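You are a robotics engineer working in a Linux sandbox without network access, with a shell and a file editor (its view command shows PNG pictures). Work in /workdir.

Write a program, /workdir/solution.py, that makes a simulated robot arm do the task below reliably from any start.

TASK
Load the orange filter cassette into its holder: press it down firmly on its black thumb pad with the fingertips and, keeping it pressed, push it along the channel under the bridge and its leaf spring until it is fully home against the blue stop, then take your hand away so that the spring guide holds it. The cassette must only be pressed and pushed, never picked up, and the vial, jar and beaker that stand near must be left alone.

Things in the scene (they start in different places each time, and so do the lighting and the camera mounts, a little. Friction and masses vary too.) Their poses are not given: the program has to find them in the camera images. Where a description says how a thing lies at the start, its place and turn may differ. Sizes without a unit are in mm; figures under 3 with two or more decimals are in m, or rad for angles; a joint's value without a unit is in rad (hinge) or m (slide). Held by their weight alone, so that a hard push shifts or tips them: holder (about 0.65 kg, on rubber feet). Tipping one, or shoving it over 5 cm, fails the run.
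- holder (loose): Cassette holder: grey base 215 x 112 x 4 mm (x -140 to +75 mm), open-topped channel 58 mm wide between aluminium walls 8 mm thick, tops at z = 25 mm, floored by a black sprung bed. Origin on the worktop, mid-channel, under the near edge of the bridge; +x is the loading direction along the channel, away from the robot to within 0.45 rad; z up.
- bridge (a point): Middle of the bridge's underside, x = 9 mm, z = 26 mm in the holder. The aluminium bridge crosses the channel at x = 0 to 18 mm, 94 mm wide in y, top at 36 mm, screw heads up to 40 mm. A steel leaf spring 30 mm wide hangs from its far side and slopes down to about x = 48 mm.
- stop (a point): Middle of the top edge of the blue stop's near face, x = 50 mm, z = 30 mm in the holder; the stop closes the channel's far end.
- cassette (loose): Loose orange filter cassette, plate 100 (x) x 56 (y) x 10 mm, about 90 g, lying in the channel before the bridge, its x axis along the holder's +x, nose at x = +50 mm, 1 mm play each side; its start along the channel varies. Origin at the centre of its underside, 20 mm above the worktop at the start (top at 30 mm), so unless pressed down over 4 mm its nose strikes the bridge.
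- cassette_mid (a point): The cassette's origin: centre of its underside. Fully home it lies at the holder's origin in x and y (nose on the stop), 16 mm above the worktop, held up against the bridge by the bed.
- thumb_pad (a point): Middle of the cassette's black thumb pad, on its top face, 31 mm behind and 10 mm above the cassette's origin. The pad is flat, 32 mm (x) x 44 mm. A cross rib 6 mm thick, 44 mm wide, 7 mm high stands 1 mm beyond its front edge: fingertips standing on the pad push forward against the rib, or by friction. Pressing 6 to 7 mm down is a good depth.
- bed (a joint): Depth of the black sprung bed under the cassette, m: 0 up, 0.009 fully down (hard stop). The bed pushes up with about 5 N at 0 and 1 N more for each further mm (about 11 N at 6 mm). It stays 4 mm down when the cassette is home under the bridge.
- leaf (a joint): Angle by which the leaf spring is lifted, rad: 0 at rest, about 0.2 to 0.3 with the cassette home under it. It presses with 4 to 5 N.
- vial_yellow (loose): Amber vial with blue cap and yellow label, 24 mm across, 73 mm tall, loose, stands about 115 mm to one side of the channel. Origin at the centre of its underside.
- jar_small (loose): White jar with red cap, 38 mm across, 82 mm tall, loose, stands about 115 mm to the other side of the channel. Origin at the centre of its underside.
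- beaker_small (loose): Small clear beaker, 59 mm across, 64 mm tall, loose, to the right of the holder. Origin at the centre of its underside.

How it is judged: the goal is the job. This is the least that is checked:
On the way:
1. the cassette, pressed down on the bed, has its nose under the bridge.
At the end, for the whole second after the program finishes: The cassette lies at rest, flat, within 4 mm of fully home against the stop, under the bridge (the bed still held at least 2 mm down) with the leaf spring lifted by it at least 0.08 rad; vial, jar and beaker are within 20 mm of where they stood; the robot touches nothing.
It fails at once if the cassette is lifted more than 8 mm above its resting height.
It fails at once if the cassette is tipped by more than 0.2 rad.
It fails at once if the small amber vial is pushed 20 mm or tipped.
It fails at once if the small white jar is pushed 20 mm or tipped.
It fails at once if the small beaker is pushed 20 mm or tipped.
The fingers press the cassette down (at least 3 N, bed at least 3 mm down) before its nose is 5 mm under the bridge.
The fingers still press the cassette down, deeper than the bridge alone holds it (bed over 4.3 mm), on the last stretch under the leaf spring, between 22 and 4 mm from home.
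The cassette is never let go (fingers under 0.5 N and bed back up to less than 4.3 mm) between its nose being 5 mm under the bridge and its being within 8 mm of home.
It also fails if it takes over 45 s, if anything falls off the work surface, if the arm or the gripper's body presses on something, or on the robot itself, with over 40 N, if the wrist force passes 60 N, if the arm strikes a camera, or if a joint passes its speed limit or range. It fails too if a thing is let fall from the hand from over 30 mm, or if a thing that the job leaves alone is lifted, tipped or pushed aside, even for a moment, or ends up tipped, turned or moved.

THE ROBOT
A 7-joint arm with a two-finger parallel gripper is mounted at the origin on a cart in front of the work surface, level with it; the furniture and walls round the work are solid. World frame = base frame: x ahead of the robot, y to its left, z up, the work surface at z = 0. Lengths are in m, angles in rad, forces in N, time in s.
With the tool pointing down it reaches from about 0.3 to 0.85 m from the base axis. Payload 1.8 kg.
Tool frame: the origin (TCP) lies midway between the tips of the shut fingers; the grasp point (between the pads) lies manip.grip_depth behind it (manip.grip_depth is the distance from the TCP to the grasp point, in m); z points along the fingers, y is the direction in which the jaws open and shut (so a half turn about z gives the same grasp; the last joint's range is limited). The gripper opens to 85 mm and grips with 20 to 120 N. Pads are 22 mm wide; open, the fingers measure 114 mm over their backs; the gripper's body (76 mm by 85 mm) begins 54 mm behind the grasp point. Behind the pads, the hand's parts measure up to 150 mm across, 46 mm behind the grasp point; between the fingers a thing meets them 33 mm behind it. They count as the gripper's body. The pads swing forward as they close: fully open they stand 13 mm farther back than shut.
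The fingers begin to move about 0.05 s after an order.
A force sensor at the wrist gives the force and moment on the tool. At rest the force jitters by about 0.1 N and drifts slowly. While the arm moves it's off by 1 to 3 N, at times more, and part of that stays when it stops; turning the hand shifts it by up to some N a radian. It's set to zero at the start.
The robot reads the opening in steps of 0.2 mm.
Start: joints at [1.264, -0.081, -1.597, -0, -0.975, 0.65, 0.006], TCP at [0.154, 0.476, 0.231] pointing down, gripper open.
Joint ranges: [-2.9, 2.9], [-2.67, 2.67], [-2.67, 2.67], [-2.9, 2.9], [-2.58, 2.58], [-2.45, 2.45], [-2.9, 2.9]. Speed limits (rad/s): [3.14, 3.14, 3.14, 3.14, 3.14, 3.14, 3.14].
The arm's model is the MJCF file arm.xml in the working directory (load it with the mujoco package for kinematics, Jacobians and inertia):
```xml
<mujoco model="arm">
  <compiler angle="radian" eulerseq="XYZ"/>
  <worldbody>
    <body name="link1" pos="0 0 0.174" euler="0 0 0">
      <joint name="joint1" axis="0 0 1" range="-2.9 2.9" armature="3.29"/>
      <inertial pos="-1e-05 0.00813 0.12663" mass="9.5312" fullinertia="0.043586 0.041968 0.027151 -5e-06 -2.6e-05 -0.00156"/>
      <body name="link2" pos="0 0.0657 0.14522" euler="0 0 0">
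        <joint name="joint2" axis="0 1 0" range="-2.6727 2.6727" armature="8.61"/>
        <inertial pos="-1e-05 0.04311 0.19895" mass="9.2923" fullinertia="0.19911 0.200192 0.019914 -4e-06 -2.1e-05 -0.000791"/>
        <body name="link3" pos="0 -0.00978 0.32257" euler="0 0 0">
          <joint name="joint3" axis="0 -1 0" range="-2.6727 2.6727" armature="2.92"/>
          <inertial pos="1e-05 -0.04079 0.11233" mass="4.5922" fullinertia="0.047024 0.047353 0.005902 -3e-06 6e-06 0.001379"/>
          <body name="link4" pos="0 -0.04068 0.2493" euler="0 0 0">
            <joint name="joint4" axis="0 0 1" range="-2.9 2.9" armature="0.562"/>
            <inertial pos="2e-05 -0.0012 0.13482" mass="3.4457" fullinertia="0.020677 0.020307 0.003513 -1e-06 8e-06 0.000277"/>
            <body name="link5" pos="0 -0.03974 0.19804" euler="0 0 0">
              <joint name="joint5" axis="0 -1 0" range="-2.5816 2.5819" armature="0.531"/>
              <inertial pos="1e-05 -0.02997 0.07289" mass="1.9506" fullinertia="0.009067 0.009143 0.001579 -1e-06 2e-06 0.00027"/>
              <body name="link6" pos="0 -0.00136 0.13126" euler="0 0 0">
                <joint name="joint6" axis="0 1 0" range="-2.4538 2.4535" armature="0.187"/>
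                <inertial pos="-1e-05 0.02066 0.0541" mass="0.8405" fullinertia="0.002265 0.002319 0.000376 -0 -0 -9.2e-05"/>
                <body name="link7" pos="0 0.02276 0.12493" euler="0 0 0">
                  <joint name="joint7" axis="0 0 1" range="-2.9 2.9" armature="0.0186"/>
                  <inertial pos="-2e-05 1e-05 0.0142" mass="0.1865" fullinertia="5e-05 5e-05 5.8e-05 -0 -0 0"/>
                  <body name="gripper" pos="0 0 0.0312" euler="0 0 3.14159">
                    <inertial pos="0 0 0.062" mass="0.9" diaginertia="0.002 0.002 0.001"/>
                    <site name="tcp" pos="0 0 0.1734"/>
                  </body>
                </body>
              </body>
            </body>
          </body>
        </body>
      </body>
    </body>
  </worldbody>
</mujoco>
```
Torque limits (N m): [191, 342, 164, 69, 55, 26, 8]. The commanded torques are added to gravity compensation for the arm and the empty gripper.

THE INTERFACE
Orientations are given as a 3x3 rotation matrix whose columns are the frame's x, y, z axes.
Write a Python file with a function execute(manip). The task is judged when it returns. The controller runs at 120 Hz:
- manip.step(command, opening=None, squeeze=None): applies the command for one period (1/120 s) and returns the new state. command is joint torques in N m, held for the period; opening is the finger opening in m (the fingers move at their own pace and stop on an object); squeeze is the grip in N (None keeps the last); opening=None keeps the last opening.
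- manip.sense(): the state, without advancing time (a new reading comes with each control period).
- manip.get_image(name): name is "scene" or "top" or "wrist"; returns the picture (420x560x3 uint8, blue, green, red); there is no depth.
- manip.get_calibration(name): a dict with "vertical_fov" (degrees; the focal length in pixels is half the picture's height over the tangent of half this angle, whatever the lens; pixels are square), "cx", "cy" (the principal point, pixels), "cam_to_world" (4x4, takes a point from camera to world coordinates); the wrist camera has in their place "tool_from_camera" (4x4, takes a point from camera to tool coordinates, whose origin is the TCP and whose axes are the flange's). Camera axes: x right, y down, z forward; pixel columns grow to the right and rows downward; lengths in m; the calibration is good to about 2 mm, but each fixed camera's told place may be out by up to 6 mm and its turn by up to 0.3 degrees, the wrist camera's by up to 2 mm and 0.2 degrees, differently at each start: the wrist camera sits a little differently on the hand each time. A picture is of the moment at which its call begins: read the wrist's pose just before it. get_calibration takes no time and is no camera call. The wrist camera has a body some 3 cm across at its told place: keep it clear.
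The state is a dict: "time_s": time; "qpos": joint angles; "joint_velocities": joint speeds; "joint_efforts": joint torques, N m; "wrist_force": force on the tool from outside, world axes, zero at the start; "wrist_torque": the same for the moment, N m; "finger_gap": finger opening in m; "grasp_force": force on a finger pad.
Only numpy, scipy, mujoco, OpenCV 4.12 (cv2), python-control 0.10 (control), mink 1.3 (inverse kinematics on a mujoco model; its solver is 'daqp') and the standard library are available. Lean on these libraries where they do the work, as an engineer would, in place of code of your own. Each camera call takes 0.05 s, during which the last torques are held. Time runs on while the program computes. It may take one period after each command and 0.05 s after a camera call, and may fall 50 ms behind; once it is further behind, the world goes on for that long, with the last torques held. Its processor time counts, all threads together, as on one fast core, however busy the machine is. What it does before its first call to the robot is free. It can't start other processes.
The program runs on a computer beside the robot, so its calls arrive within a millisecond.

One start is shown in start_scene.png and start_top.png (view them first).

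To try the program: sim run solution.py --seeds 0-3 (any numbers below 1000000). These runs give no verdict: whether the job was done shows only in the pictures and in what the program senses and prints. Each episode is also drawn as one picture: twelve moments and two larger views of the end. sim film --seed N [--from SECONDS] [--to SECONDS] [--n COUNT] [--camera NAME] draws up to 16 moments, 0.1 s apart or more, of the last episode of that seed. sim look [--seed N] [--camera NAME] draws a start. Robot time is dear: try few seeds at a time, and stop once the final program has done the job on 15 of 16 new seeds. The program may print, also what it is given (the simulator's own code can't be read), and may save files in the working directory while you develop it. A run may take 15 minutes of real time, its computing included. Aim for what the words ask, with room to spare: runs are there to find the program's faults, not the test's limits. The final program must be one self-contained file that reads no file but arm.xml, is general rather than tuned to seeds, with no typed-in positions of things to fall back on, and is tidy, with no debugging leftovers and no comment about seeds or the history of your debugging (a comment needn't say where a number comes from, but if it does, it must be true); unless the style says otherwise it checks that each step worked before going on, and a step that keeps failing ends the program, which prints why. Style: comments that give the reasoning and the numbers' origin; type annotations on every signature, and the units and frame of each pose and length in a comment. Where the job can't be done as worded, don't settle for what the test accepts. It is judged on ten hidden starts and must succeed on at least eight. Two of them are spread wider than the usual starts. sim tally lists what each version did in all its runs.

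View /workdir/start_scene.png

View /workdir/start_top.png

```bash
cd /workdir; ls -la; sim --help; sim run --help; sim look --help; sim film --help; nproc
```

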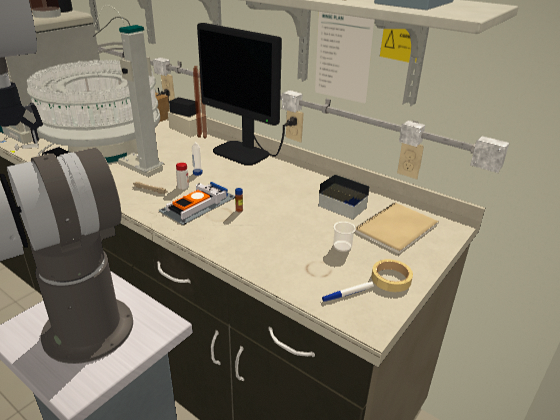

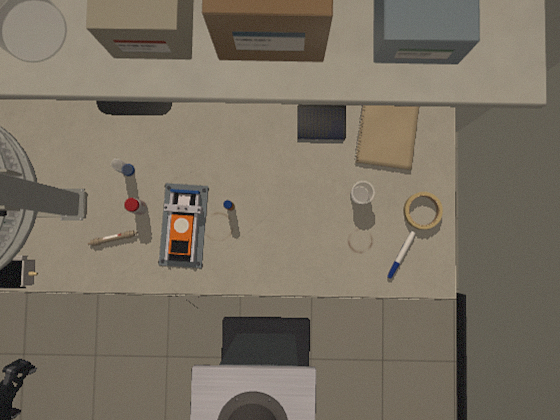

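```text
total 716
drwxr-xr-x  3 agent agent   4096 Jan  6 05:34 .
drwxr-xr-x 23 root  root    4096 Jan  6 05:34 ..
-rw-r--r--  1 agent agent   2429 Jan  1  1970 arm.xml
drwxr-xr-x  2 agent agent   4096 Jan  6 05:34 pics
-rw-r--r--  1 agent agent 337704 Jan  1  1970 start_scene.png
-rw-r--r--  1 agent agent 374175 Jan  1  1970 start_top.png
usage: sim [-h] {run,look,film,tally} ...

positional arguments:
  {run,look,film,tally}

options:
  -h, --help            show this help message and exit
usage: sim run [-h] [--seeds SEEDS] [--film] program

positional arguments:
  program

options:
  -h, --help     show this help message and exit
  --seeds SEEDS
  --film
usage: sim look [-h] [--seed SEED] [--camera CAMERA]

options:
  -h, --help       show this help message and exit
  --seed SEED
  --camera CAMERA
usage: sim film [-h] [--seed SEED] [--from START] [--to STOP] [--n N]
                [--camera CAMERA]

options:
  -h, --help       show this help message and exit
  --seed SEED
  --from START
  --to STOP
  --n N
  --camera CAMERA
4
```

```bash
cd /workdir; for s in 0 1 2 3 4 5; do sim look --seed $s --camera top; done; sim look --seed 0 --camera wrist; sim look --seed 1; ls pics; python -c "import sys;print(sys.version)"; pip list 2>/dev/null | head -50
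```

```text
picture: /workdir/pics/look_1.png
picture: /workdir/pics/look_2.png
picture: /workdir/pics/look_3.png
picture: /workdir/pics/look_4.png
picture: /workdir/pics/look_5.png
picture: /workdir/pics/look_6.png
picture: /workdir/pics/look_7.png
picture: /workdir/pics/look_8.png
look_1.png
look_2.png
look_3.png
look_4.png
look_5.png
look_6.png
look_7.png
look_8.png
3.13.15 (main, Aug  5 2026, 12:25:43) [GCC 15.3.0]
```

```bash
cd /workdir; python -c "
import cv2,numpy as np
im=[cv2.imread(f'pics/look_{i}.png') for i in range(1,9)]
print([i.shape for i in im])
im=[cv2.resize(i,(560,420)) for i in im]
cv2.imwrite('m.png',np.vstack([np.hstack(im[0:3]),np.hstack(im[3:6]),np.hstack(im[6:8]+[im[0]*0])]))"
```

View /workdir/m.png

```text
[(420, 560, 3), (420, 560, 3), (420, 560, 3), (420, 560, 3), (420, 560, 3), (420, 560, 3), (420, 560, 3), (420, 560, 3)]
```

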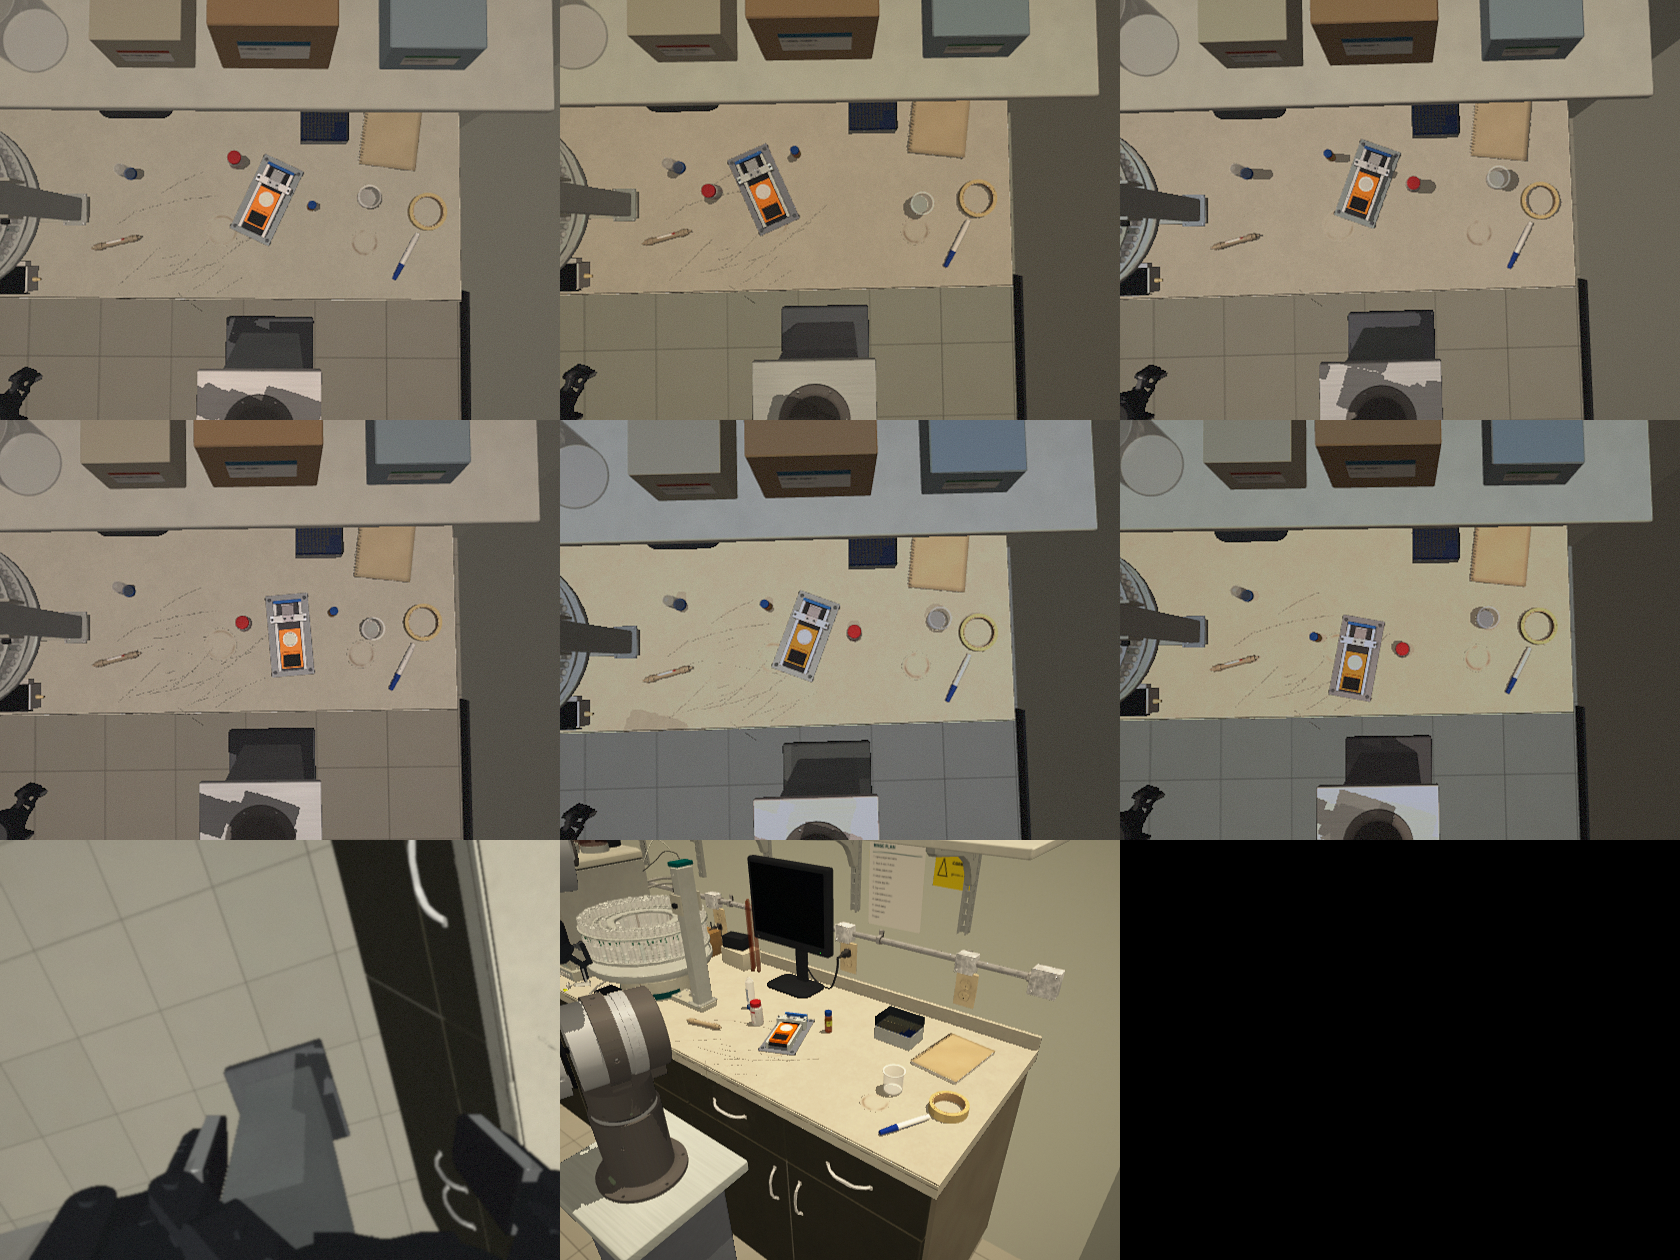

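```bash
cd /workdir; mkdir -p dev; cat > probe.py <<'E'
import numpy as np, cv2, pickle
def execute(manip):
    np.set_printoptions(precision=4, suppress=True)
    print(manip.sense(), manip.grip_depth, [a for a in dir(manip) if a[0]!='_'])
    d={}
    for n in ("scene","top","wrist"):
        c=manip.get_calibration(n); print(n,c); d[n]=(c,manip.get_image(n))
    pickle.dump(d,open('dev/probe.pkl','wb'))
    for i in range(120):
        s=manip.step(np.zeros(7),opening=0.0)
        if i%20==0: print(s)
E
sim run probe.py --seeds 0
```

```text
seed 0: ran (2.45 s)
  peaks (forces smoothed over 0.04 s; joint_speed as a share of its limit): {'wrist_N': 1.6, 'joint_speed': 0.03}
  printed:
    {'time_s': 0.0, 'qpos': array([ 1.2642, -0.0756, -1.6102,  0.0014, -0.9773,  0.6505,  0.0062]), 'joint_velocities': array([-0.0008, -0.0003, -0.0006, -0.    ,  0.0004,  0.0012,  0.0001]), 'joint_efforts': array([ -0.0204, -32.447 ,  37.9658,  -1.7291,   2.056 ,   0.0729,
             0.0195]), 'wrist_force': array([0., 0., 0.]), 'wrist_torque': array([-0.0019, -0.0012, -0.0028]), 'grasp_force': 0.0, 'finger_gap': 0.08543999999999999} 0.0187 ['IKError', 'get_calibration', 'get_image', 'grip_depth', 'sense', 'step']
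    scene {'vertical_fov': 47.279115801984844, 'cx': 273.4338413610154, 'cy': 206.17583256960017, 'cam_to_world': array([[ 0.5948, -0.4447,  0.6697, -0.3442],
           [-0.8034, -0.2996,  0.5146, -0.7771],
           [-0.0282, -0.8441, -0.5355,  0.7527],
           [ 0.    ,  0.    ,  0.    ,  1.    ]])}
    top {'vertical_fov': 43.67459674821303, 'cx': 287.7846173684997, 'cy': 211.06173274242005, 'cam_to_world': array([[ 0.0027, -0.9984,  0.0561,  0.4864],
           [-1.    , -0.0028, -0.0013, -0.0688],
           [ 0.0015, -0.0561, -0.9984,  1.3646],
           [ 0.    ,  0.    ,  0.    ,  1.    ]])}
    wrist {'vertical_fov': 57.60604205922799, 'cx': 281.7151054125318, 'cy': 207.7199039964551, 'tool_from_camera': array([[ 0.0013, -0.9593, -0.2825,  0.0725],
           [ 1.    ,  0.0011,  0.0009, -0.0209],
           [-0.0006, -0.2825,  0.9593, -0.1426],
           [ 0.    ,  0.    ,  0.    ,  1.    ]])}
    {'time_s': 0.1583, 'qpos': array([ 1.2642, -0.0758, -1.6098,  0.0014, -0.9772,  0.6504,  0.0062]), 'joint_velocities': array([ 0.0002,  0.    ,  0.0001, -0.0008, -0.0001, -0.0001,  0.0005]), 'joint_efforts': array([  0.0107, -33.0287,  37.2892,  -1.7546,   2.263 ,   0.046 ,
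            -0.0091]), 'wrist_force': array([-0.0893,  0.2201,  0.2875]), 'wrist_torque': array([-0.0012,  0.0034,  0.0035]), 'grasp_force': 0.0, 'finger_gap': 0.08543999999999999}
    {'time_s': 0.325, 'qpos': array([ 1.2642, -0.0759, -1.6096,  0.0013, -0.9772,  0.6503,  0.0062]), 'joint_velocities': array([ 0.0002, -0.0001,  0.0008, -0.0008,  0.0008,  0.0001,  0.0009]), 'joint_efforts': array([ -0.0173, -33.0377,  37.2728,  -1.7439,   2.2118,   0.0086,
             0.0053]), 'wrist_force': array([-0.072 ,  0.1289,  0.5639]), 'wrist_torque': array([0.0009, 0.0052, 0.0001]), 'grasp_force': 0.0, 'finger_gap': 0.06977599999999999}
    {'time_s': 0.4917, 'qpos': array([ 1.2642, -0.0759, -1.6096,  0.0013, -0.9771,  0.6503,  0.0062]), 'joint_velocities': array([-0.0005, -0.0003,  0.0005, -0.0002, -0.0001, -0.    , -0.0002]), 'joint_efforts': array([ -0.0061, -33.0219,  37.2593,  -1.7481,   2.23  ,   0.0653,
             0.0262]), 'wrist_force': array([-0.0646,  0.1094,  0.4305]), 'wrist_torque': array([0.0027, 0.0057, 0.0018]), 'grasp_force': 0.0, 'finger_gap': 0.045211999999999995}
    {'time_s': 0.6583, 'qpos': array([ 1.2642, -0.0759, -1.6096,  0.0013, -0.9771,  0.6503,  0.0062]), 'joint_velocities': array([ 0.0007,  0.0003,  0.0002,  0.0001,  0.0003, -0.0002,  0.0002]), 'joint_efforts': array([ -0.0188, -33.0292,  37.2838,  -1.7485,   2.2021,   0.0596,
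            -0.0069]), 'wrist_force': array([-0.1123,  0.0084,  0.496 ]), 'wrist_torque': array([ 0.0188, -0.0048,  0.0067]), 'grasp_force': 0.0, 'finger_gap': 0.018868}
    {'time_s': 0.825, 'qpos': array([ 1.2642, -0.0759, -1.6097,  0.0013, -0.9771,  0.6503,  0.0062]), 'joint_velocities': array([-0.0005,  0.0003, -0.0006,  0.0004,  0.0001, -0.0005, -0.0003]), 'joint_efforts': array([ -0.0185, -33.0417,  37.2353,  -1.7181,   2.2622,   0.0354,
             0.0052]), 'wrist_force': array([-0.1033, -0.0028,  0.4284]), 'wrist_torque': array([ 0.0134, -0.0054, -0.0011]), 'grasp_force': 0.0, 'finger_gap': 0.0}
    {'time_s': 0.9917, 'qpos': array([ 1.2642, -0.0759, -1.6097,  0.0013, -0.9772,  0.6503,  0.0062]), 'joint_velocities': array([ 0.0002, -0.0003,  0.0005, -0.    , -0.0002,  0.    , -0.0002]), 'joint_efforts': array([ -0.0155, -33.0487,  37.2921,  -1.7295,   2.2334,   0.031 ,
             0.0362]), 'wrist_force': array([0.0144, 0.0469, 0.4773]), 'wrist_torque': array([ 0.0032, -0.007 ,  0.0037]), 'grasp_force': 0.0, 'finger_gap': 0.0}
seed 0 drawn, picture: /workdir/pics/film_1_0.png
1 run
```

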